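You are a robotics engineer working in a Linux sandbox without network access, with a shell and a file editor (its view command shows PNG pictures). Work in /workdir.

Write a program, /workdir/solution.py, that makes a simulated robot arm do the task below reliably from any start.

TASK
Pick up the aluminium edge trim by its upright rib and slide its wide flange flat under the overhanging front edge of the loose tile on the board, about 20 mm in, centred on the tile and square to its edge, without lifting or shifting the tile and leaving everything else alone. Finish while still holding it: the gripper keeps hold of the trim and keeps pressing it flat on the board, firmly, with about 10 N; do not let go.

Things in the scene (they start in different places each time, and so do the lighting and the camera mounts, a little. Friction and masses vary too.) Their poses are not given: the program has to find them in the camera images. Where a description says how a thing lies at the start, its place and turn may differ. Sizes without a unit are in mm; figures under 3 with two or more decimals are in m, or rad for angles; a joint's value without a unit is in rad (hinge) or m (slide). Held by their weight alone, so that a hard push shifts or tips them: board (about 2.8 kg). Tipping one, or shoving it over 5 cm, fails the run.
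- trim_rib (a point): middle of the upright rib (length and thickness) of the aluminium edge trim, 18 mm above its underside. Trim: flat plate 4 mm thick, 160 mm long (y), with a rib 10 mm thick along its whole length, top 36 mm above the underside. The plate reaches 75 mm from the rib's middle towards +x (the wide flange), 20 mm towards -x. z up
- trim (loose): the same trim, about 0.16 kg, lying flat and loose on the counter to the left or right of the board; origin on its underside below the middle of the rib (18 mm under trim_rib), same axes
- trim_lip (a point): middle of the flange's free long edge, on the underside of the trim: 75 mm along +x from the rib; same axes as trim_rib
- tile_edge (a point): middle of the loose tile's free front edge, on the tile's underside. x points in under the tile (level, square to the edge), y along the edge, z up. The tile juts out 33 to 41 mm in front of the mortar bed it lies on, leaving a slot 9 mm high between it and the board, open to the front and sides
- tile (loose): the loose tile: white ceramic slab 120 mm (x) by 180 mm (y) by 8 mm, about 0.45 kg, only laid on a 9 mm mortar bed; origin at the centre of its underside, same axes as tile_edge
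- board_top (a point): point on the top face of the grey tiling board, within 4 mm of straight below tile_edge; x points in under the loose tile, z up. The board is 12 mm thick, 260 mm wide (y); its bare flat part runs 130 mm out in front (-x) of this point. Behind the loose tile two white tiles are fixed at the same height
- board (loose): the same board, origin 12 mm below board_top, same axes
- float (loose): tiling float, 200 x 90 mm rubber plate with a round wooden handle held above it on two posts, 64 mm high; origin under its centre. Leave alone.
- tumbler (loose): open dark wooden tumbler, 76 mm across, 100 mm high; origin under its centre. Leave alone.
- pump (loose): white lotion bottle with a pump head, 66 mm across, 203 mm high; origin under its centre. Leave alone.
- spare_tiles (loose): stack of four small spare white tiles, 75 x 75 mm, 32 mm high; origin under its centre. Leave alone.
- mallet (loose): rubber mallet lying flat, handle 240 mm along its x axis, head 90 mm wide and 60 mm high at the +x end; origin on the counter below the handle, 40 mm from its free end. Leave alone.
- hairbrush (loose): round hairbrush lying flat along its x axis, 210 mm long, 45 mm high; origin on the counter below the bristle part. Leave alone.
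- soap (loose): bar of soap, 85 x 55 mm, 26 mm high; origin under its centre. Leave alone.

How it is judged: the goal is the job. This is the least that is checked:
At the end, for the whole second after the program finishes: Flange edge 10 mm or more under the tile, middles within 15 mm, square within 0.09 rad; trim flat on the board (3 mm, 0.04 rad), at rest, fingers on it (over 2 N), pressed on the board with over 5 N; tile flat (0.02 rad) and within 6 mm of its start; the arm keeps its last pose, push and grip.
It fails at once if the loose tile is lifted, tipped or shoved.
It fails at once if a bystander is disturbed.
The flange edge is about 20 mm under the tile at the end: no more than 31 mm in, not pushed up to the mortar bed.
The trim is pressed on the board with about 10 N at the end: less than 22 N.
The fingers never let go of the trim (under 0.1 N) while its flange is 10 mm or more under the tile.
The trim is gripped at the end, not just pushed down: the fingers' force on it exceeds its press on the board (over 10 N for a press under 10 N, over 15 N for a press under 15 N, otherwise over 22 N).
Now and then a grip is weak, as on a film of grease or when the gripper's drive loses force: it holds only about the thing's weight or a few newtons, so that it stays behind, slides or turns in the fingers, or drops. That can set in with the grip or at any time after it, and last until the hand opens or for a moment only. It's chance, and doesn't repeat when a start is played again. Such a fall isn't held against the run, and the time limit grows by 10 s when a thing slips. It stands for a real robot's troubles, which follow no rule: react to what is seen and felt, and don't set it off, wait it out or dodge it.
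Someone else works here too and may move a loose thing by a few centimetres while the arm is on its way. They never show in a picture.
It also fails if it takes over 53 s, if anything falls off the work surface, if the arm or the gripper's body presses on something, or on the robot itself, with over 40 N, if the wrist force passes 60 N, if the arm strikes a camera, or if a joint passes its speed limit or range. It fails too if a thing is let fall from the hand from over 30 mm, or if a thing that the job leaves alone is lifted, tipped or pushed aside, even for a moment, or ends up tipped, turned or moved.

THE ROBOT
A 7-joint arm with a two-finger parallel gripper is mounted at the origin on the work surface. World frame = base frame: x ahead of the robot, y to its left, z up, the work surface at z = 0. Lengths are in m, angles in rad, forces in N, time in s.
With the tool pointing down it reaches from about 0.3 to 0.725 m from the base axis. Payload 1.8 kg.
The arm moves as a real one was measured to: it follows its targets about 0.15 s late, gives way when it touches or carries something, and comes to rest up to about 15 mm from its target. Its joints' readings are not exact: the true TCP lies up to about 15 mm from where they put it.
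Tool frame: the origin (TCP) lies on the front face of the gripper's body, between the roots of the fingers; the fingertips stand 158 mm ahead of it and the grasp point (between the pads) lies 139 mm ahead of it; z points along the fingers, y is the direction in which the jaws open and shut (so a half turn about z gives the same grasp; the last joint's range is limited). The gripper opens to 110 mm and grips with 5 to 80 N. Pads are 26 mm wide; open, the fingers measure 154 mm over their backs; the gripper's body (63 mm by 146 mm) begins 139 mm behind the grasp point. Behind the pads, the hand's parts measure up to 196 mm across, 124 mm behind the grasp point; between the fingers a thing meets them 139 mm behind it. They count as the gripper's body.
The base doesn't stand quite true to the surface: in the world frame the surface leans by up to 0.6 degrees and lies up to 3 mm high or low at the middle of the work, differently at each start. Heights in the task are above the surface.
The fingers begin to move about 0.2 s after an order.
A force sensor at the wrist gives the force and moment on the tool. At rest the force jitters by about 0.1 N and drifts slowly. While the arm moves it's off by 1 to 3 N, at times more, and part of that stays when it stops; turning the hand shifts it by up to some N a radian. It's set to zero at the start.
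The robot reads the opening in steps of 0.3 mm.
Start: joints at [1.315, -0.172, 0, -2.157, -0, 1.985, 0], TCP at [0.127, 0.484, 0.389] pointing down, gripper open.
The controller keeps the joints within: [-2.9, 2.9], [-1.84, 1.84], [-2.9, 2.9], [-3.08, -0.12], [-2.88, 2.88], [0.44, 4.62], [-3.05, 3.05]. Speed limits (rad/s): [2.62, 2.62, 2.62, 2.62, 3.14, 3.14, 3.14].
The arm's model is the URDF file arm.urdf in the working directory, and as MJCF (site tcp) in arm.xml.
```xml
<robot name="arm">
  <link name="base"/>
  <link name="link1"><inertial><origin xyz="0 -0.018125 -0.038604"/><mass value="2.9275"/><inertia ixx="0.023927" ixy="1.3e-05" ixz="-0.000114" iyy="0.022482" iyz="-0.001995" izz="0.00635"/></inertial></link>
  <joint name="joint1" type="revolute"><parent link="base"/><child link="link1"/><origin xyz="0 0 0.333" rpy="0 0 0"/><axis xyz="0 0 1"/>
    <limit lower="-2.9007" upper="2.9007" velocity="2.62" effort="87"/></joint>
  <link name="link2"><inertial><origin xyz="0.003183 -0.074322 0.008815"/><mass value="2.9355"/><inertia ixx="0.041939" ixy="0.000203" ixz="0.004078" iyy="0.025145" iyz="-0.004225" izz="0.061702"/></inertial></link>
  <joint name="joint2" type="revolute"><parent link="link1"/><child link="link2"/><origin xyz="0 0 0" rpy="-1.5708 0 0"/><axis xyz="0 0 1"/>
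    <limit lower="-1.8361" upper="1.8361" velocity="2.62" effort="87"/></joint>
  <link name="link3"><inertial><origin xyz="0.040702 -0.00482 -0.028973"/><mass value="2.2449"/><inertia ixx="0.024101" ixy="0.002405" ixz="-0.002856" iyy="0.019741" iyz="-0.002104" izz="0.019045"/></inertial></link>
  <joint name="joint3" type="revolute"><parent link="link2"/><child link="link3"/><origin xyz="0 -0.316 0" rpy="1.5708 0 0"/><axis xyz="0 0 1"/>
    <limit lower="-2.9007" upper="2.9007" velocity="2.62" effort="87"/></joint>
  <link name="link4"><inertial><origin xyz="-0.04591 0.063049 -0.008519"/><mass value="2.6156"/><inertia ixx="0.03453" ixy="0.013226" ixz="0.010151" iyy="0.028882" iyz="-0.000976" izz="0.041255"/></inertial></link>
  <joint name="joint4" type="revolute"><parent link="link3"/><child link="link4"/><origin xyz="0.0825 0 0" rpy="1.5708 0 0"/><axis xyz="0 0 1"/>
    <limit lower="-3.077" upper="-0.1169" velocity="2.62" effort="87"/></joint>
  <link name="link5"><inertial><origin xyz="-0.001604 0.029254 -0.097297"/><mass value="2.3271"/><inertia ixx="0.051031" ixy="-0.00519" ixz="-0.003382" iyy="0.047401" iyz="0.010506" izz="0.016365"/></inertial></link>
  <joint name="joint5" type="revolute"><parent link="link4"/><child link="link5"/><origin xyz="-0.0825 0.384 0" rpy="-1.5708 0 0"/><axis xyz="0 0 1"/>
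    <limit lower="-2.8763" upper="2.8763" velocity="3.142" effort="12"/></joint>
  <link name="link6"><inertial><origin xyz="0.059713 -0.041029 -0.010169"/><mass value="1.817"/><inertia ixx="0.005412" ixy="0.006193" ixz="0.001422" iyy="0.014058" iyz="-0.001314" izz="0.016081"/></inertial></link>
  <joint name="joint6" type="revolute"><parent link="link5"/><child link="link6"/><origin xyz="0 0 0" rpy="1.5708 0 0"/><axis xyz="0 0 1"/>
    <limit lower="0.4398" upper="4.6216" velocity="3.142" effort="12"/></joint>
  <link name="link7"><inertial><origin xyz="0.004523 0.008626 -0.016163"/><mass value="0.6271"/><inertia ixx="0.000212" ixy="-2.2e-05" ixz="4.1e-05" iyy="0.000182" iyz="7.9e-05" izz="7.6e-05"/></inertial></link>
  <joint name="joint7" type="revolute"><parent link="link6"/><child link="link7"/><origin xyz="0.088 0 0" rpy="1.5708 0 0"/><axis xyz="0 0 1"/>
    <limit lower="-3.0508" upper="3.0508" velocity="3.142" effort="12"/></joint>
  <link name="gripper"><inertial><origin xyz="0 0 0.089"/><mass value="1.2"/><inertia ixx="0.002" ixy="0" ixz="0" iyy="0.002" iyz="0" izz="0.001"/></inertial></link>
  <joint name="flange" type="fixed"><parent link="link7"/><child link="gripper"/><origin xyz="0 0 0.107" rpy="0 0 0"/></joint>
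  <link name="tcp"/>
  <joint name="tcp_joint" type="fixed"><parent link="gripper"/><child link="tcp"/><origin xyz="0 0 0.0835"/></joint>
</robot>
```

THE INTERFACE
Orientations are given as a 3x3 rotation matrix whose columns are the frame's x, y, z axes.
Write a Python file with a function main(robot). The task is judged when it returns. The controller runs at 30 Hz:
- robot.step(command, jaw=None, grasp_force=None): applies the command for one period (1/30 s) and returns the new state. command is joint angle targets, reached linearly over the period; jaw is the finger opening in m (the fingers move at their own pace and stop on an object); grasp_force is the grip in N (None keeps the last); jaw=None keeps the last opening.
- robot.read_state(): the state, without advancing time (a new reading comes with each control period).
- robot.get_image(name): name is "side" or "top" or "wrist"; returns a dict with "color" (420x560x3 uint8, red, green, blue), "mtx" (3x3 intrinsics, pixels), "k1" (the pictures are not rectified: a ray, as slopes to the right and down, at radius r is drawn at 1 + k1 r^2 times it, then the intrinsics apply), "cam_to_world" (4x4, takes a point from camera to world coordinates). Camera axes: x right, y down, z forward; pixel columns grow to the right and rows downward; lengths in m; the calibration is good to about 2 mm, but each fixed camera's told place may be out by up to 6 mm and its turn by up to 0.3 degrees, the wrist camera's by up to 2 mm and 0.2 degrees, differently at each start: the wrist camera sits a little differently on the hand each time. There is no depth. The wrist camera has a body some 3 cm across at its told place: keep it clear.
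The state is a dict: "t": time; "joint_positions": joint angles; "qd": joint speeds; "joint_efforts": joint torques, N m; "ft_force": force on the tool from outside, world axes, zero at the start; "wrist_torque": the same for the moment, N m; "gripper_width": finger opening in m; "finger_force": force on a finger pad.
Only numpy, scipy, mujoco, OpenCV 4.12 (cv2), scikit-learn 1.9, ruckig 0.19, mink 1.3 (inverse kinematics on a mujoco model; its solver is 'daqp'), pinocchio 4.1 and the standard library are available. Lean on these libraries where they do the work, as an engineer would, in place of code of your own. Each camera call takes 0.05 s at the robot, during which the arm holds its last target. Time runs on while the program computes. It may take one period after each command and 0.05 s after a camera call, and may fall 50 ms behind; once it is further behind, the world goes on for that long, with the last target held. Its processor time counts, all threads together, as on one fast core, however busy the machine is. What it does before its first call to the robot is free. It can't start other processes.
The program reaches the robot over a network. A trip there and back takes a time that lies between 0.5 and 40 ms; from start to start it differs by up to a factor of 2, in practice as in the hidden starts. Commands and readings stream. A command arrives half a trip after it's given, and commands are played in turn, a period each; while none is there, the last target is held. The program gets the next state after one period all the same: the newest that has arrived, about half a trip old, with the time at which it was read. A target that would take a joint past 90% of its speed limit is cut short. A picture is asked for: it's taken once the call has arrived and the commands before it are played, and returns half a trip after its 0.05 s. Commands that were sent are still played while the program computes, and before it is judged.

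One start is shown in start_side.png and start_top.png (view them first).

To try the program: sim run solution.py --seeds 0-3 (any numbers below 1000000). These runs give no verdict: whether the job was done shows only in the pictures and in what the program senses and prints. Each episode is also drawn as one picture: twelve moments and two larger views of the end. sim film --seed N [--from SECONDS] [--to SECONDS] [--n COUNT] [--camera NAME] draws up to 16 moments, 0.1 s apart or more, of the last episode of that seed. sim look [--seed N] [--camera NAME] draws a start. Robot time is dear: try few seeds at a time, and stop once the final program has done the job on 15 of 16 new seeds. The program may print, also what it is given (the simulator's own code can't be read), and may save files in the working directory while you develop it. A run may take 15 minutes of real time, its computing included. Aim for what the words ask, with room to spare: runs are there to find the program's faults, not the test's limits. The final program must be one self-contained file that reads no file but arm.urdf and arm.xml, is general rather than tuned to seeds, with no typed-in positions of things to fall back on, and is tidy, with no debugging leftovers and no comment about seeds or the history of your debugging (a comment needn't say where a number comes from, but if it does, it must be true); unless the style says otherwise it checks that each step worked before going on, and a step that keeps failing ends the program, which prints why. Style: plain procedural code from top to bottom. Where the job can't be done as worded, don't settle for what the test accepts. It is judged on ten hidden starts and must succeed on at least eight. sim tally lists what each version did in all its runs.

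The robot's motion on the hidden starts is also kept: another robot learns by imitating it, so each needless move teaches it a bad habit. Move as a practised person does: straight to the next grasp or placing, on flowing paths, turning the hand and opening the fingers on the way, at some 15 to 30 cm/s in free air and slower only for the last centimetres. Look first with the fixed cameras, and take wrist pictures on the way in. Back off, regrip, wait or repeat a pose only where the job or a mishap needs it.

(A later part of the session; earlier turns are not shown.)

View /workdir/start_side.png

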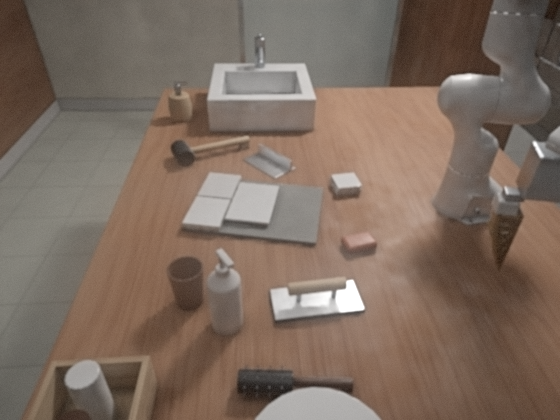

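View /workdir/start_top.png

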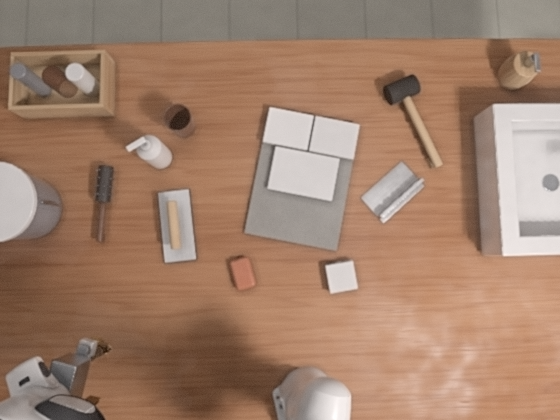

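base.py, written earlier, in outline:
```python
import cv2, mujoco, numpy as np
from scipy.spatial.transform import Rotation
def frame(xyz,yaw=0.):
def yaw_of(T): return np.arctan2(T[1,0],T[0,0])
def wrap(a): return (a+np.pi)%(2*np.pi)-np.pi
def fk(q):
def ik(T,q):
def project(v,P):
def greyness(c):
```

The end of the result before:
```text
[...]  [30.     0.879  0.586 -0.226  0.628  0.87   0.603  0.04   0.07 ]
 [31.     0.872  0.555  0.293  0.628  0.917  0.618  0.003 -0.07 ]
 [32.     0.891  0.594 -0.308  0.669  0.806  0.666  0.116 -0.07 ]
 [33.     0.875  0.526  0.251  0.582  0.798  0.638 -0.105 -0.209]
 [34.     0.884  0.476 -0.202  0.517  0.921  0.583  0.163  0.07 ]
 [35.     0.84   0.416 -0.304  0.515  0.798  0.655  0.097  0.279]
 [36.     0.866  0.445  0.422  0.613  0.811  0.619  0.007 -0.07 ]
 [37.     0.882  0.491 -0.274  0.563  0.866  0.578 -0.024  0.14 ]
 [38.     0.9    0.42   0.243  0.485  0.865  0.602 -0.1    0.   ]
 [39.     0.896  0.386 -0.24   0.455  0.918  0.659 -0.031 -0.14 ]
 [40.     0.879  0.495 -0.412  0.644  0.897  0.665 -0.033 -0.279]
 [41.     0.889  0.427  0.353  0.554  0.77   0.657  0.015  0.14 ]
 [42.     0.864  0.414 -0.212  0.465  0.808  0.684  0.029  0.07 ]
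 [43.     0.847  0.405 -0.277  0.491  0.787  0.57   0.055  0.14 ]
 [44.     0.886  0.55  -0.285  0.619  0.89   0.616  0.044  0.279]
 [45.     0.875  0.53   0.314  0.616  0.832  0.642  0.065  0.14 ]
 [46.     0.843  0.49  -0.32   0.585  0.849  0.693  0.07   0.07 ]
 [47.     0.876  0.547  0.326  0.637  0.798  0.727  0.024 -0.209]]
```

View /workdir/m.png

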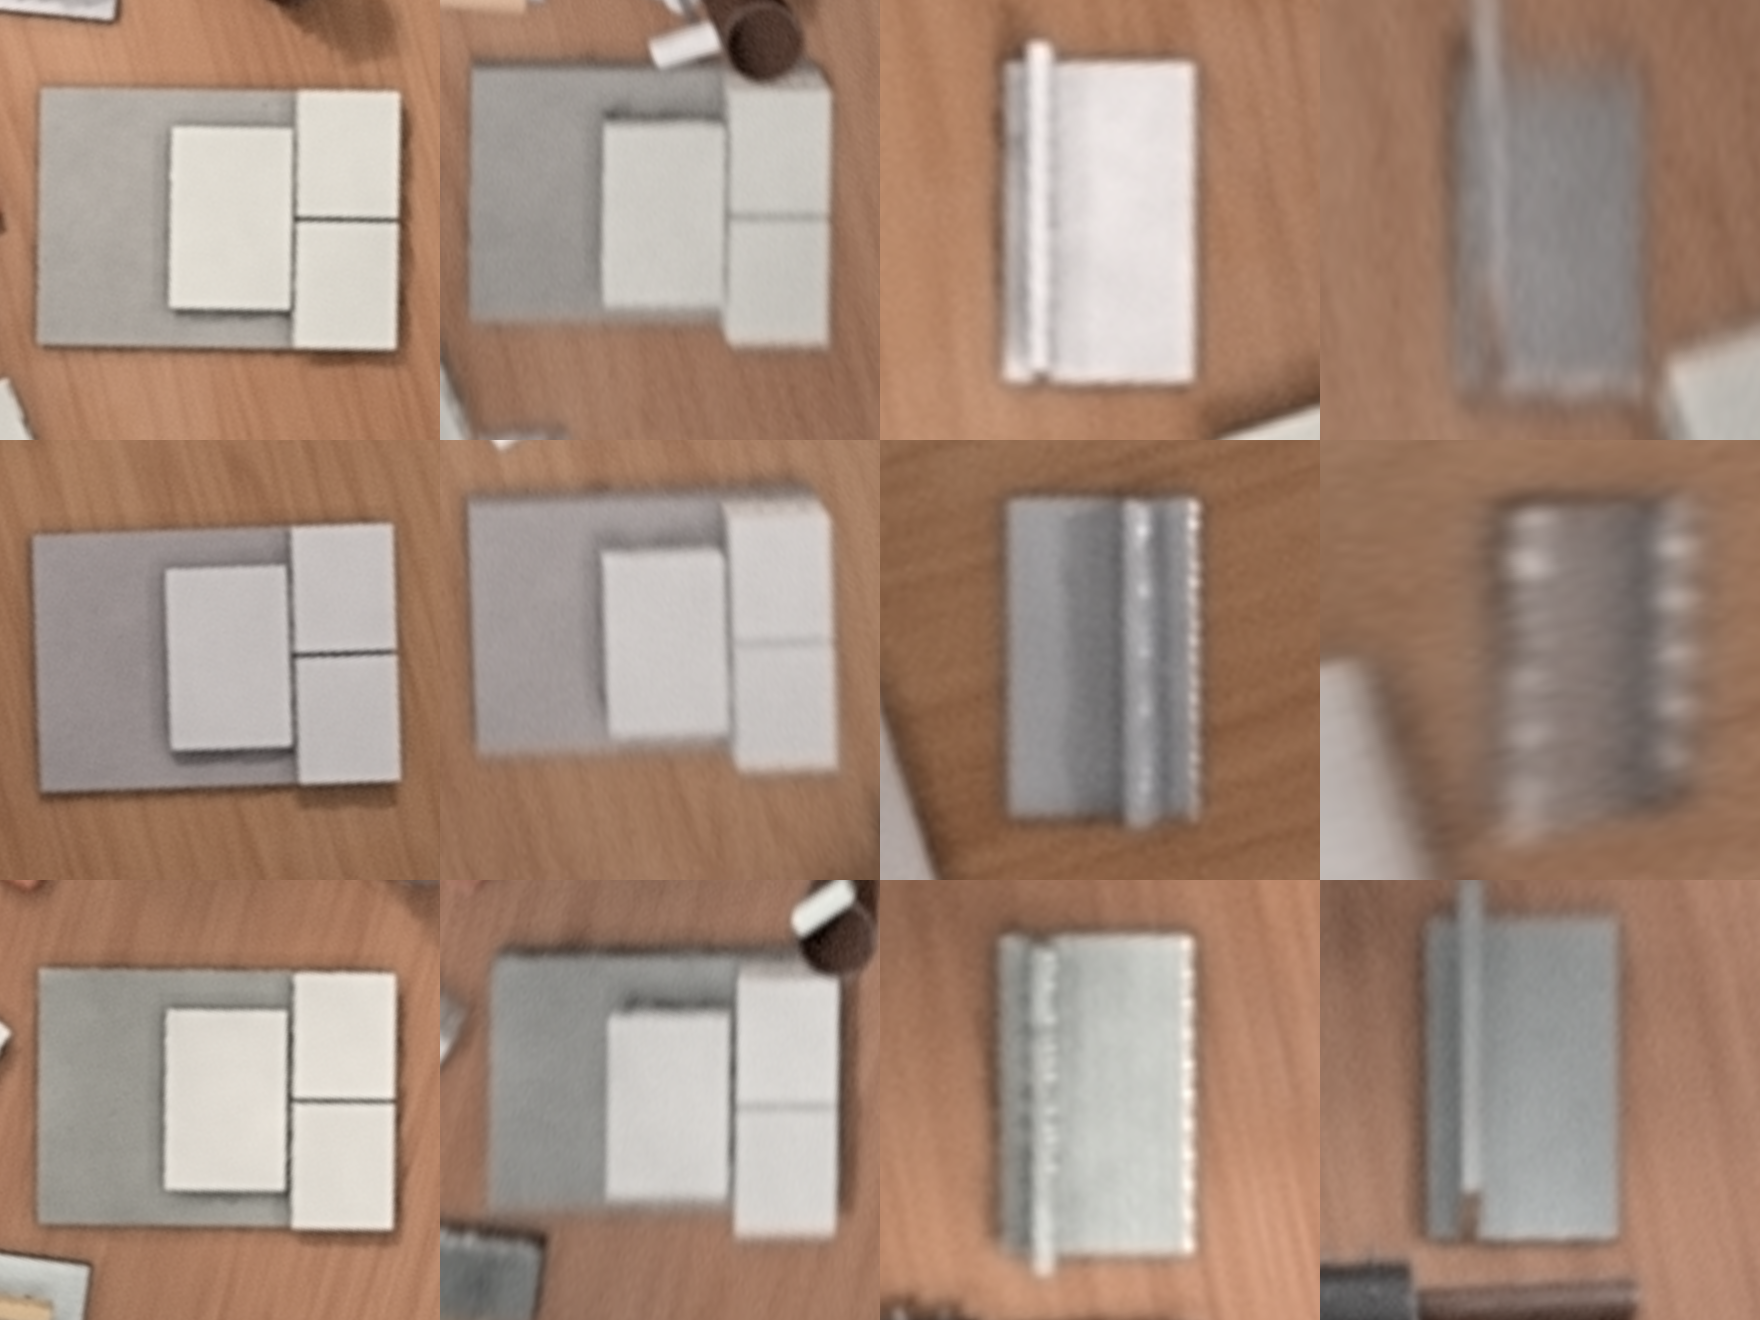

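```bash
cd /workdir; cat base.py > ex.py; cat >> ex.py <<'E'
import pickle,time
def main(robot):
    L=[];V=[]
    def pic(n,tag):
        v=robot.get_image(n); v=dict(v,tag=tag,name=n,s=robot.read_state()); V.append(v); return v
    v=pic('top','start'); pic('side','start')
    s,T=find_rect(v,(.095,.16),.004,np.radians(np.arange(0,180,3)),half=.52)
    s2,B=find_rect(v,(.355,.26),.02,np.radians(np.arange(-24,25,2)))
    a=np.linspace(-.04,.04,41);X,Y=np.meshgrid(a,a*1.6);P=np.stack([X,Y,0*X+.012],-1)@T[:3,:3].T+T[:3,3]
    g=np.abs(np.diff(cv2.remap(v['color'],project(v,P).astype(np.float32),None,cv2.INTER_LINEAR)[...,2].mean(0)))
    if g[:20].sum()<g[20:].sum(): T=T@frame([0,0,0],np.pi)
    T=T@frame([-.0275,0,-.004]); E=B@frame([-.178+.13,0,-.008])
    S={'s':robot.read_state()}; S['q']=S['s']['joint_positions'].copy(); H=fk(S['q']); S['p']=np.r_[H[:3,3],yaw_of(H)]
    def step(p,tag,**k):
        S['p']=np.array(p); S['q']=ik(frame(p[:3],p[3]),S['q']); S['s']=robot.step(S['q'],**k); L.append(dict(S['s'],p=S['p'].copy(),q=S['q'].copy(),tag=tag))
    def move(p,dur,tag,pics=(),**k):
        p0=S['p'].copy(); n=int(dur*30)
        for i in range(1,n+1):
            u=i/n; u=u**3*(10-15*u+6*u*u); step(p0+(np.array(p)-p0)*u,tag,**k)
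            if i in pics: pic('wrist',tag+'_mv')
    def hold(n,tag,**k):
        for i in range(n): step(S['p'],tag,**k)
    def down(F,tag,v=.015):
        f0=S['s']['ft_force'][2]
        for i in range(150):
            step(S['p']-[0,0,v*DT,0],tag)
            if S['s']['ft_force'][2]-f0>F: break
    y=wrap(yaw_of(T)+np.pi/2); off=np.pi/2
    if abs(y)>np.pi/2: y=wrap(y+np.pi); off=-off
    move([*T[:2,3],.14,y],3,'go',pics=(60,75),jaw=.06); hold(15,'h1'); pic('wrist','above')
    move([*T[:2,3],.07,y],.8,'d1',pics=(12,)); hold(10,'h2'); pic('wrist','low')
    move([*T[:2,3],.025,y],.8,'d2'); hold(5,'h'); down(4,'touch'); hold(10,'h3'); pic('wrist','touch')
    move(S['p']+[0,0,.006,0],.3,'up'); hold(25,'close',jaw=0.,grasp_force=50); pic('wrist','closed')
    move(S['p']+[0,0,.1,0],1,'lift'); hold(10,'h4'); pic('wrist','lifted')
    G=E@frame([-.1,0,0]); y=yaw_of(E)+off
    move([*G[:2,3],.1,y],2.5,'carry',pics=(55,)); hold(10,'h5'); pic('wrist','over'); pic('top','over')
    move([*G[:2,3],.04,y],.8,'d3'); hold(10,'h6'); pic('wrist','hover'); down(9,'press',.008); hold(20,'h7'); pic('wrist','pressed');pic('side','pressed')
    for i in range(75): step(S['p']+np.r_[E[:2,0]*.04/75,0,0],'slide')
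    hold(20,'h8'); pic('wrist','end'); pic('side','end'); pic('top','end')
    f='data/ex_%d.pkl'%(v['cam_to_world'][0,3]*1e4); print(f); pickle.dump((L,V),open(f,'wb'))
E
time sim run ex.py --seeds 0-2; python -c "import matplotlib"
```

```text
seed 0: ran (23.07 s, 0.07 s of it while the program computed)
  peaks (forces smoothed over 0.04 s; joint_speed as a share of its limit): {'wrist_N': 11.39, 'joint_speed': 0.75}
  printed:
    data/ex_3964.pkl
seed 1: ran (23.18 s, 0.07 s of it while the program computed)
  peaks (forces smoothed over 0.04 s; joint_speed as a share of its limit): {'wrist_N': 10.12, 'joint_speed': 0.39}
  printed:
    data/ex_3896.pkl
seed 2: ran (23.75 s, 0.07 s of it while the program computed)
  peaks (forces smoothed over 0.04 s; joint_speed as a share of its limit): {'wrist_N': 10.05, 'joint_speed': 0.77}; upsets: ['trim was moved 19 mm at 2.6 s']
  printed:
    data/ex_3877.pkl
seed 0 drawn, picture: /workdir/pics/film_6_0.png
seed 1 drawn, picture: /workdir/pics/film_6_1.png
seed 2 drawn, picture: /workdir/pics/film_6_2.png
3 run

real	0m21.094s
user	0m0.024s
sys	0m0.004s
Traceback (most recent call last):
  File "<string>", line 1, in <module>
    import matplotlib
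ModuleNotFoundError: No module named 'matplotlib'
```

```bash
cd /workdir; cat > t2.py <<'E'
from base import *
import pickle,glob
np.set_printoptions(precision=2,suppress=True,linewidth=200)
O=[]
for f in ['3964','3896','3877']:
    L,V=pickle.load(open(f'data/ex_{f}.pkl','rb'))
    W=[v for v in V if v['name']=='wrist']
    O.append(np.vstack([W[i]['color'] for i in (0,2,6,8,11)]))
    if f=='3964':
      for v in W: print(v['tag'],v['s']['t'],1000*(np.linalg.inv(fk(v['s']['joint_positions']))@v['cam_to_world'])[:3,3])
      for l in L[::5]:
        H=fk(l['joint_positions'])
        print('%.2f %6s'%(l['t'],l['tag']),'%.1f'%(l['p'][2]*1e3),np.round((H[:3,3]-l['p'][:3])*1e3,1),np.round(1e3*Rotation.from_matrix(H[:3,:3]@frame([0,0,0],-l['p'][3])[:3,:3]).as_rotvec()),np.round(l['ft_force'],1),l['wrist_torque'],'%.1f %.1f'%(l['gripper_width']*1e3,l['finger_force']))
cv2.imwrite('m.png',np.hstack(O)[...,::-1])
E
python t2.py
```

View /workdir/m.png

View /workdir/pics/film_6_0.png

```text
go_mv 2.2167 [ 96.57   2.75 223.48]
go_mv 2.7667 [ 88.95  -1.3  223.4 ]
above 3.825 [ 79.71  -8.37 221.29]
d1_mv 4.275 [ 79.79  -8.01 227.1 ]
low 5.0583 [ 79.7   -8.37 221.29]
touch 7.775 [ 79.7   -8.38 221.3 ]
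closed 8.9583 [ 79.7   -8.37 221.29]
lifted 10.3417 [ 79.7   -8.37 221.29]
carry_mv 12.225 [ 88.04  -6.71 221.03]
over 13.275 [ 79.71  -8.34 221.3 ]
hover 14.5167 [ 79.71  -8.37 221.3 ]
pressed 18.4 [ 79.71  -8.37 221.29]
end 21.6667 [ 79.7   -8.37 221.29]
0.20     go 229.9 [-0.  0.  0.] [-2.  0.  0.] [-0.1 -0.  -0.2] [-0.    0.01 -0.  ] 110.4 0.0
0.37     go 229.7 [-0.8  2.   0.2] [-2.  0. -0.] [-0.1 -0.1 -0.1] [-0.   -0.01 -0.  ] 110.4 0.0
0.53     go 228.6 [-4.7 10.4  0.6] [-3.  1. -1.] [-0.3  0.4  0. ] [0.03 0.03 0.  ] 66.4 0.0
0.70     go 226.1 [-9.7 24.1 -1. ] [-12.   3.  -9.] [-1.1  1.1 -0. ] [ 0.14  0.08 -0.01] 60.3 0.0
0.87     go 222.1 [-12.3  37.3  -1.1] [-21.   7. -16.] [-0.6  0.9 -0.5] [0.18 0.04 0.  ] 60.0 0.0
1.03     go 216.5 [-15.1  48.5   1.4] [-27.  12. -19.] [-0.3  1.6  0.6] [0.17 0.02 0.01] 60.0 0.0
1.20     go 209.5 [-18.4  58.1   3.5] [-29.  19. -22.] [ 0.1  1.7 -0.2] [0.15 0.01 0.  ] 60.0 0.0
1.37     go 201.4 [-20.7  66.4   4.7] [-23.  26. -25.] [-0.5  2.3 -0.5] [ 0.11 -0.02  0.01] 60.0 0.0
1.53     go 192.4 [-22.6  71.7   5.6] [-10.  31. -28.] [-0.8  1.4 -0.5] [ 0.06 -0.05  0.01] 60.0 0.0
1.70     go 183.1 [-24.5  73.    7. ] [  8.  27. -29.] [ 0.2  0.6 -0.2] [ 0.   -0.09  0.  ] 60.0 0.0
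1.87     go 173.8 [-31.   69.    9.3] [ 16.  21. -30.] [ 0.2 -0.3 -0.2] [-0.12  0.02  0.01] 60.0 0.0
2.03     go 165.2 [-33.2  63.9  12.2] [ 22.  -5. -32.] [1.  0.  0.6] [-0.16 -0.02  0.  ] 60.0 0.0
2.25     go 157.4 [-26.   37.1   9.8] [ 10. -32. -30.] [ 0.2 -1.3  0.8] [-0.27  0.05 -0.  ] 60.0 0.0
2.42     go 151.0 [-27.9  45.2   8.2] [  4. -17. -26.] [ 0.1  1.2 -0.4] [0.05 0.08 0.01] 60.0 0.0
2.58     go 146.0 [-23.9  39.8   7.2] [ -1. -13. -22.] [0.  0.1 0.1] [-0.07 -0.    0.  ] 60.0 0.0
2.80     go 142.6 [-15.7  15.1   2.3] [ -0.  -1. -20.] [ 0.7 -1.3 -0.7] [-0.27 -0.02 -0.01] 60.0 0.0
2.97     go 140.8 [-12.3  13.4  -1.5] [  2.   8. -17.] [ 0.4  0.3 -0.2] [-0.08 -0.02 -0.01] 60.0 0.0
3.13     go 140.1 [-8.2  7.5 -1.6] [  1.   8. -15.] [ 0.  -0.2 -0.1] [-0.12 -0.02  0.  ] 60.0 0.0
3.30     h1 140.0 [-5.8  1.7 -2. ] [  0.   7. -14.] [-0.1 -0.3 -0.1] [-0.12  0.01  0.  ] 60.0 0.0
3.47     h1 140.0 [-5.   2.1 -2.4] [  0.   8. -12.] [-0.3  0.3  0. ] [-0.06  0.01  0.  ] 60.0 0.0
3.63     h1 140.0 [-4.7  2.4 -2.4] [  0.   8. -11.] [-0.4  0.2 -0.2] [-0.05  0.03  0.01] 60.0 0.0
3.86     d1 140.0 [-4.8  2.4 -2.4] [  0.   8. -11.] [-0.3  0.2 -0. ] [-0.05  0.03 -0.  ] 60.0 0.0
4.03     d1 132.8 [-4.8  2.4  4.8] [  0.   8. -11.] [-0.3  0.3  0.1] [-0.06  0.01 -0.  ] 60.0 0.0
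4.19     d1 110.4 [-6.1  3.1 22.4] [  4.  15. -11.] [ 0.1 -0.2  1.5] [-0.06  0.02  0.  ] 60.0 0.0
4.41     d1 84.7 [-7.5  3.7 19.4] [  9.  25. -11.] [-0.5  0.7 -0.1] [-0.07  0.01  0.  ] 60.0 0.0
4.58     d1 71.1 [-7.1  3.3 10.3] [  9.  27. -11.] [-0.   0.2 -0.7] [-0.09 -0.02 -0.01] 60.0 0.0
4.74     h2 70.0 [-6.5  2.9 -2.8] [ 10.  28. -11.] [ 0.1 -0.2 -0.9] [-0.1  -0.04  0.  ] 60.0 0.0
4.91     h2 70.0 [-5.4  2.2 -3.9] [  8.  25. -11.] [ 0.1  0.1 -0.2] [-0.08 -0.04 -0.  ] 60.0 0.0
5.12     d2 69.8 [-5.2  2.1 -3.6] [  8.  25. -11.] [-0.3  0.1 -0.1] [-0.08 -0.02  0.01] 60.0 0.0
5.29     d2 63.1 [-5.2  2.1  3. ] [  8.  25. -11.] [-0.2  0.1 -0. ] [-0.07 -0.03 -0.01] 60.0 0.0
5.46     d2 47.5 [-5.5  2.3 16. ] [  7.  24. -11.] [-0.2 -0.2  1.2] [-0.09 -0.03  0.  ] 60.0 0.0
5.62     d2 31.9 [-7.3  3.3 16.5] [  7.  24. -11.] [-0.4  0.3  0.3] [-0.07 -0.   -0.  ] 60.0 0.0
5.79     d2 25.2 [-7.6  3.3  4.5] [  8.  26. -11.] [ 0.1 -0.3 -0.4] [-0.06 -0.01 -0.01] 60.0 0.0
5.96      h 25.0 [-6.7  2.7 -3.6] [  8.  26. -11.] [ 0.1  0.  -0.8] [-0.09 -0.02  0.  ] 60.0 0.0
6.12  touch 23.5 [-6.   2.3 -2.1] [  6.  24. -11.] [-0.1  0.2 -0.1] [-0.07 -0.02 -0.  ] 60.0 0.0
6.29  touch 21.0 [-5.9  2.3  0.4] [  6.  24. -11.] [-0.1  0.1 -0.1] [-0.08 -0.03 -0.01] 60.0 0.0
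6.46  touch 18.5 [-5.9  2.3  2.7] [  6.  24. -11.] [-0.1  0.1  0. ] [-0.08 -0.03 -0.01] 60.0 0.0
6.62  touch 16.0 [-5.9  2.2  3. ] [  6.  24. -10.] [-0.3  0.2  0.2] [-0.07 -0.02  0.01] 60.0 0.0
6.79  touch 13.5 [-5.8  2.2  2.4] [  7.  25. -10.] [-0.2  0.1 -0. ] [-0.06 -0.02  0.  ] 60.0 0.0
6.96  touch 11.0 [-5.7  2.1  2.2] [  7.  25. -10.] [-0.3  0.1  0.2] [-0.08 -0.02  0.  ] 60.0 0.0
7.12  touch 8.5 [-5.6  2.   2.4] [  7.  25. -10.] [-0.2  0.2  0.3] [-0.06 -0.02 -0.01] 60.0 0.0
7.29  touch 6.0 [-5.6  2.   2.4] [  7.  25. -10.] [-0.2  0.2  0.8] [-0.05  0.03 -0.01] 60.0 0.6
7.46     h3 4.5 [-5.6  2.   3.5] [  7.  25. -10.] [-0.6  0.4  4.5] [ 0.14  0.35 -0.02] 60.0 2.1
7.62     h3 4.5 [-5.6  2.   3.5] [  7.  25. -10.] [-0.5  0.5  4.3] [ 0.13  0.34 -0.01] 60.0 2.2
7.84     up 5.0 [-5.6  2.   3. ] [  7.  25. -10.] [-0.4  0.5  4.4] [ 0.15  0.35 -0.01] 60.0 2.2
8.01     up 10.0 [-5.6  2.  -2.1] [  7.  25. -10.] [-0.4  0.5  4.4] [ 0.14  0.34 -0.02] 60.0 2.2
8.18  close 10.5 [-5.5  1.9 -2.3] [  6.  25. -10.] [-0.6  0.7  3.1] [ 0.15  0.38 -0.01] 60.0 1.5
8.34  close 10.5 [-4.6  1.5 -2. ] [  5.  22. -10.] [ 0.9 -0.4  2.4] [-0.1  -0.23  0.01] 45.9 2.6
8.51  close 10.5 [-3.3  0.5 -0.7] [  3.  18. -11.] [-0.   0.6 -0.8] [-0.02 -0.11 -0.01] 8.0 51.0
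8.68  close 10.5 [-3.4  0.6 -0.8] [  3.  18. -11.] [-0.1  0.   1.3] [-0.17 -0.06 -0.02] 8.0 51.1
8.84  close 10.5 [-3.4  0.6 -0.8] [  3.  18. -11.] [-0.  0.  1.] [-0.16 -0.06 -0.  ] 8.0 51.1
9.06   lift 11.4 [-3.4  0.6 -1.6] [  3.  18. -11.] [-0.1  0.1  0.9] [-0.16 -0.06 -0.01] 8.0 51.1
9.22   lift 22.7 [ -3.4   0.6 -12.9] [  3.  18. -11.] [ 0.1 -0.2 -0.5] [-0.2  -0.12  0.  ] 8.0 51.0
9.39   lift 48.1 [ -0.7  -0.8 -33.9] [ -2.  10. -11.] [-1.1  0.3 -3. ] [0.01 0.07 0.  ] 8.0 51.0
9.56   lift 78.8 [  5.8  -4.4 -40.8] [-10.  -5. -11.] [ 0.4 -0.1 -2.9] [-0.07 -0.02  0.  ] 8.0 51.0
9.72   lift 101.8 [  7.2  -5.  -27.6] [-12. -10. -11.] [ 0.1 -0.1 -1.4] [-0.06 -0.02  0.01] 8.0 51.0
9.89   lift 110.2 [ 4.6 -3.4 -9.7] [-12. -12. -11.] [-0.7  0.  -0.2] [-0.02  0.04 -0.  ] 8.0 51.0
10.06     h4 110.5 [ 2.3 -2.  -3.3] [-11. -11. -12.] [ 0.2  0.4 -1.2] [-0.03  0.    0.  ] 8.0 51.0
10.22     h4 110.5 [ 1.6 -1.6 -3.7] [-10.  -8. -12.] [ 0.   0.2 -1.6] [-0.03  0.01  0.02] 8.0 51.0
10.44  carry 110.5 [ 1.6 -1.8 -3.7] [-10.  -8. -10.] [ 0.1  0.2 -1.5] [-0.02  0.02 -0.  ] 8.0 51.0
10.61  carry 110.4 [ 1.2 -5.  -3.6] [-10.  -8.  22.] [ 0.1 -0.1 -1.6] [-0.05  0.01  0.  ] 8.0 51.0
10.78  carry 110.1 [  0.3 -13.2  -3.4] [ -9.  -6. 107.] [-0.6 -0.7 -1.3] [-0.11  0.04  0.01] 8.0 51.0
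10.94  carry 109.5 [  0.5 -23.   -4.3] [ -7.  -2. 198.] [ 0.1 -1.3 -1.5] [-0.18  0.02  0.01] 8.0 51.0
11.11  carry 108.7 [  1.6 -29.5  -7. ] [ -3.   5. 291.] [ 0.2 -1.5 -2.2] [-0.15 -0.01  0.01] 8.0 51.0
11.28  carry 107.6 [  1.7 -34.1  -7.3] [  0.  10. 374.] [-0.1 -0.8 -1.2] [-0.15 -0.04 -0.  ] 8.0 51.0
11.44  carry 106.4 [  0.6 -36.8  -5.9] [  1.  13. 447.] [ 0.5 -1.8 -2.8] [-0.11 -0.05  0.01] 8.0 51.0
11.61  carry 105.1 [ -1.4 -37.4  -4.6] [  2.  16. 543.] [ 0.1 -1.2 -1.5] [-0.05 -0.09  0.01] 8.0 51.0
11.78  carry 103.8 [ -3.3 -37.6  -3.8] [  2.  18. 636.] [ 0.5 -1.6 -1.1] [-0.03 -0.09 -0.01] 8.0 51.0
11.94  carry 102.6 [ -4.8 -35.8  -3.1] [  1.  20. 697.] [ 1.8 -1.7 -1.8] [-0.04 -0.16 -0.01] 8.0 51.0
12.11  carry 101.6 [ -8.  -28.4  -2. ] [ -1.  20. 703.] [ 0.9 -1.1 -1.6] [ 0.05 -0.14 -0.01] 8.0 51.0
12.32  carry 100.8 [-11.3 -14.   -1. ] [ -5.  15. 517.] [-0.1  0.4 -1.5] [ 0.2  -0.1  -0.02] 8.0 51.0
12.49  carry 100.3 [-11.3 -16.5  -0.8] [ -6.  14. 328.] [-0.6 -1.2 -1.6] [-0.1  -0.11 -0.01] 8.0 51.0
12.66  carry 100.1 [-10.   -8.8  -1.6] [ -8.  13. 160.] [-0.1 -1.4 -1.3] [ 0.04 -0.13 -0.03] 8.0 51.0
12.82  carry 100.0 [-8.8 -3.5 -2.7] [-9. 14. 73.] [-0.3 -1.3 -1.6] [ 0.02 -0.13 -0.03] 8.0 51.0
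12.99     h5 100.0 [-7.9 -3.3 -3. ] [-9. 14. 36.] [-0.3 -2.  -1.4] [-0.07 -0.12 -0.03] 8.0 51.0
13.16     h5 100.0 [-7.7 -3.7 -3. ] [-9. 14. 28.] [-0.3 -1.8 -1.5] [-0.06 -0.12 -0.  ] 8.0 51.0
13.43     d3 99.0 [-7.7 -3.7 -2. ] [-9. 14. 26.] [-0.6 -1.7 -1.4] [-0.06 -0.11 -0.  ] 8.0 51.0
13.60     d3 87.4 [-8.1 -3.7  8.9] [-9. 16. 26.] [-0.5 -1.8 -1. ] [-0.06 -0.11 -0.02] 8.0 51.0
13.77     d3 65.3 [-7.9 -3.6 22.1] [-9. 20. 26.] [-0.4 -1.7  0.5] [-0.05 -0.14 -0.01] 8.0 51.0
13.93     d3 46.2 [-8.6 -3.4 17.4] [-9. 25. 26.] [-0.9 -2.  -1.4] [-0.07 -0.12 -0.01] 8.0 51.0
14.10     d3 40.0 [-8.7 -3.2  0.8] [-9. 29. 26.] [-0.7 -1.5 -2. ] [-0.06 -0.13 -0.01] 8.0 51.0
14.27     h6 40.0 [-7.2 -3.  -6.2] [-9. 28. 26.] [-0.6 -1.9 -2.2] [-0.06 -0.16 -0.02] 8.0 51.0
14.43     h6 40.0 [-6.3 -2.8 -6. ] [-8. 25. 26.] [-0.4 -1.9 -1.7] [-0.05 -0.14 -0.02] 8.0 51.0
14.65  press 38.9 [-6.3 -2.8 -4.9] [-8. 25. 26.] [-0.5 -1.8 -1.5] [-0.06 -0.15 -0.02] 8.0 51.0
14.82  press 37.6 [-6.3 -2.8 -3.5] [-8. 25. 26.] [-0.5 -1.8 -1.6] [-0.06 -0.12 -0.01] 8.0 51.0
14.98  press 36.3 [-6.3 -2.8 -2.2] [-8. 25. 26.] [-0.5 -1.8 -1.5] [-0.07 -0.14 -0.02] 8.0 51.0
15.15  press 34.9 [-6.3 -2.8 -0.9] [-8. 25. 26.] [-0.6 -1.8 -1.5] [-0.06 -0.15 -0.01] 8.0 51.0
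15.32  press 33.6 [-6.2 -2.8  0.2] [-8. 25. 26.] [-0.4 -1.9 -1.4] [-0.05 -0.14 -0.  ] 8.0 51.0
15.48  press 32.3 [-6.2 -2.8  0.3] [-8. 25. 26.] [-0.7 -1.7 -1.3] [-0.07 -0.12 -0.03] 8.0 51.0
15.65  press 30.9 [-6.2 -2.7 -0.1] [-8. 26. 26.] [-0.  -1.9 -1.6] [-0.06 -0.14 -0.02] 8.0 51.0
15.82  press 29.6 [-6.1 -2.7 -0.1] [-8. 26. 26.] [-0.3 -1.6 -1.4] [-0.07 -0.14 -0.02] 8.0 51.0
15.98  press 28.3 [-6.1 -2.7 -0. ] [-8. 26. 26.] [-0.3 -1.4 -1.4] [-0.04 -0.14 -0.02] 8.0 51.0
16.15  press 26.9 [-6.1 -2.7 -0. ] [-8. 26. 26.] [-0.4 -1.6 -1.5] [-0.05 -0.14 -0.02] 8.0 51.0
16.32  press 25.6 [-5.7 -2.6  0.6] [-8. 24. 26.] [-0.7 -1.6 -0.4] [-0.02 -0.15  0.01] 8.0 51.1
16.48  press 24.3 [-5.4 -2.5  1.5] [-7. 23. 26.] [-0.8 -1.9  0.4] [-0.01 -0.12 -0.  ] 8.0 51.1
16.65  press 22.9 [-5.2 -2.5  2.4] [-7. 22. 26.] [-1.3 -1.7  1.7] [ 0.   -0.08 -0.01] 8.0 51.2
16.82  press 21.6 [-4.9 -2.4  3.5] [-7. 20. 26.] [-1.5 -1.5  2.6] [ 0.01  0.01 -0.01] 8.0 51.3
16.98  press 20.3 [-4.9 -2.4  4.6] [-7. 20. 26.] [-1.7 -1.5  3.8] [-0.02  0.04 -0.01] 8.0 51.4
17.15  press 18.9 [-4.8 -2.4  5.7] [-7. 19. 26.] [-2.3 -1.6  4.9] [-0.04  0.09 -0.01] 8.0 51.6
17.32  press 17.6 [-4.6 -2.3  6.7] [-6. 18. 26.] [-2.4 -1.7  5.8] [-0.09  0.13 -0.01] 8.0 51.7
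17.48  press 16.3 [-4.4 -2.3  7.6] [-6. 17. 26.] [-2.7 -1.7  6.6] [-0.13  0.18 -0.03] 8.0 51.9
17.65  press 14.9 [-4.2 -2.2  8.6] [-6. 15. 25.] [-3.1 -1.8  7.4] [-0.17  0.21 -0.03] 8.0 52.1
17.82     h7 14.7 [-4.  -2.2  8.5] [-6. 14. 25.] [-3.4 -1.7  8.6] [-0.21  0.26 -0.04] 8.0 52.2
17.98     h7 14.7 [-4.  -2.2  8.5] [-6. 14. 25.] [-3.3 -1.6  8.2] [-0.23  0.23 -0.04] 8.0 52.2
18.15     h7 14.7 [-4.  -2.2  8.5] [-6. 14. 25.] [-3.1 -1.7  8.3] [-0.22  0.22 -0.04] 8.0 52.2
18.32     h7 14.7 [-4.  -2.2  8.5] [-6. 14. 25.] [-3.2 -1.8  8.3] [-0.21  0.23 -0.04] 8.0 52.2
18.58  slide 14.7 [-6.  -1.6  8.5] [-6. 14. 25.] [-3.4 -1.7  8.4] [-0.23  0.28 -0.02] 8.0 52.2
18.75  slide 14.7 [-8.  -0.9  8.4] [-5. 13. 25.] [-3.2 -1.4  8.2] [-0.14  0.24 -0.03] 8.0 52.2
18.92  slide 14.7 [-9.3 -0.3  8.2] [-5.  9. 24.] [-3.  -1.   8.4] [-0.06  0.29 -0.02] 8.0 52.2
19.08  slide 14.7 [-10.   -0.    8.3] [-5.  8. 22.] [-3.1 -1.1  7.7] [-0.09  0.25 -0.01] 8.0 52.1
19.25  slide 14.7 [-9.5  0.1  8.3] [-4.  6. 20.] [-3.2 -1.   8.3] [-0.15  0.29 -0.02] 8.0 52.1
19.42  slide 14.7 [-9.   0.4  8.3] [-4.  4. 18.] [-3.1 -1.3  8.4] [-0.19  0.38 -0.02] 8.0 52.0
19.58  slide 14.7 [-8.6  0.7  8.3] [-4.  3. 16.] [-2.6 -1.   8.5] [-0.21  0.37 -0.02] 8.0 51.9
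19.75  slide 14.7 [-8.3  1.   8.3] [-4.  1. 14.] [-3.3 -1.3  8.9] [-0.21  0.49 -0.01] 8.0 51.9
19.92  slide 14.7 [-7.9  1.4  8.3] [-4. -1. 13.] [-3.1 -1.4  9. ] [-0.21  0.53 -0.01] 8.0 51.8
20.08  slide 14.7 [-7.5  1.6  8.4] [-4. -3. 11.] [-2.9 -1.   8.5] [-0.17  0.5  -0.  ] 8.0 51.8
20.25  slide 14.7 [-7.1  1.8  8.4] [-3. -5.  9.] [-3.  -1.3  8.7] [-0.18  0.56 -0.  ] 8.0 51.8
20.42  slide 14.7 [-6.7  2.   8.4] [-3. -6.  6.] [-3.2 -1.2  9.2] [-0.14  0.72  0.01] 8.0 51.8
20.58  slide 14.7 [-6.3  2.1  8.4] [-3. -8.  4.] [-2.9 -1.1  9.6] [-0.09  0.69  0.01] 8.0 51.8
20.75  slide 14.7 [-6.   2.3  8.4] [ -2. -10.   2.] [-3.  -1.1  9.4] [-0.1   0.66  0.01] 8.0 51.8
20.92  slide 14.7 [-5.6  2.5  8.4] [ -2. -12.   0.] [-4.1 -1.  10.3] [-0.    1.01  0.01] 8.0 51.9
21.08     h8 14.7 [-3.4  2.1  8.5] [ -2. -14.  -2.] [-3.  -1.5 10.1] [-0.09  0.96  0.01] 8.0 52.0
21.25     h8 14.7 [-2.5  1.9  8.5] [ -2. -14.  -2.] [-3.6 -1.2 10.9] [-0.08  1.11 -0.  ] 8.0 52.0
21.42     h8 14.7 [-2.5  1.9  8.5] [ -2. -14.  -2.] [-3.7 -1.2 11. ] [-0.07  1.12 -0.  ] 8.0 52.0
21.58     h8 14.7 [-2.5  1.9  8.5] [ -2. -14.  -2.] [-3.7 -1.2 11. ] [-0.08  1.12 -0.  ] 8.0 52.0
```

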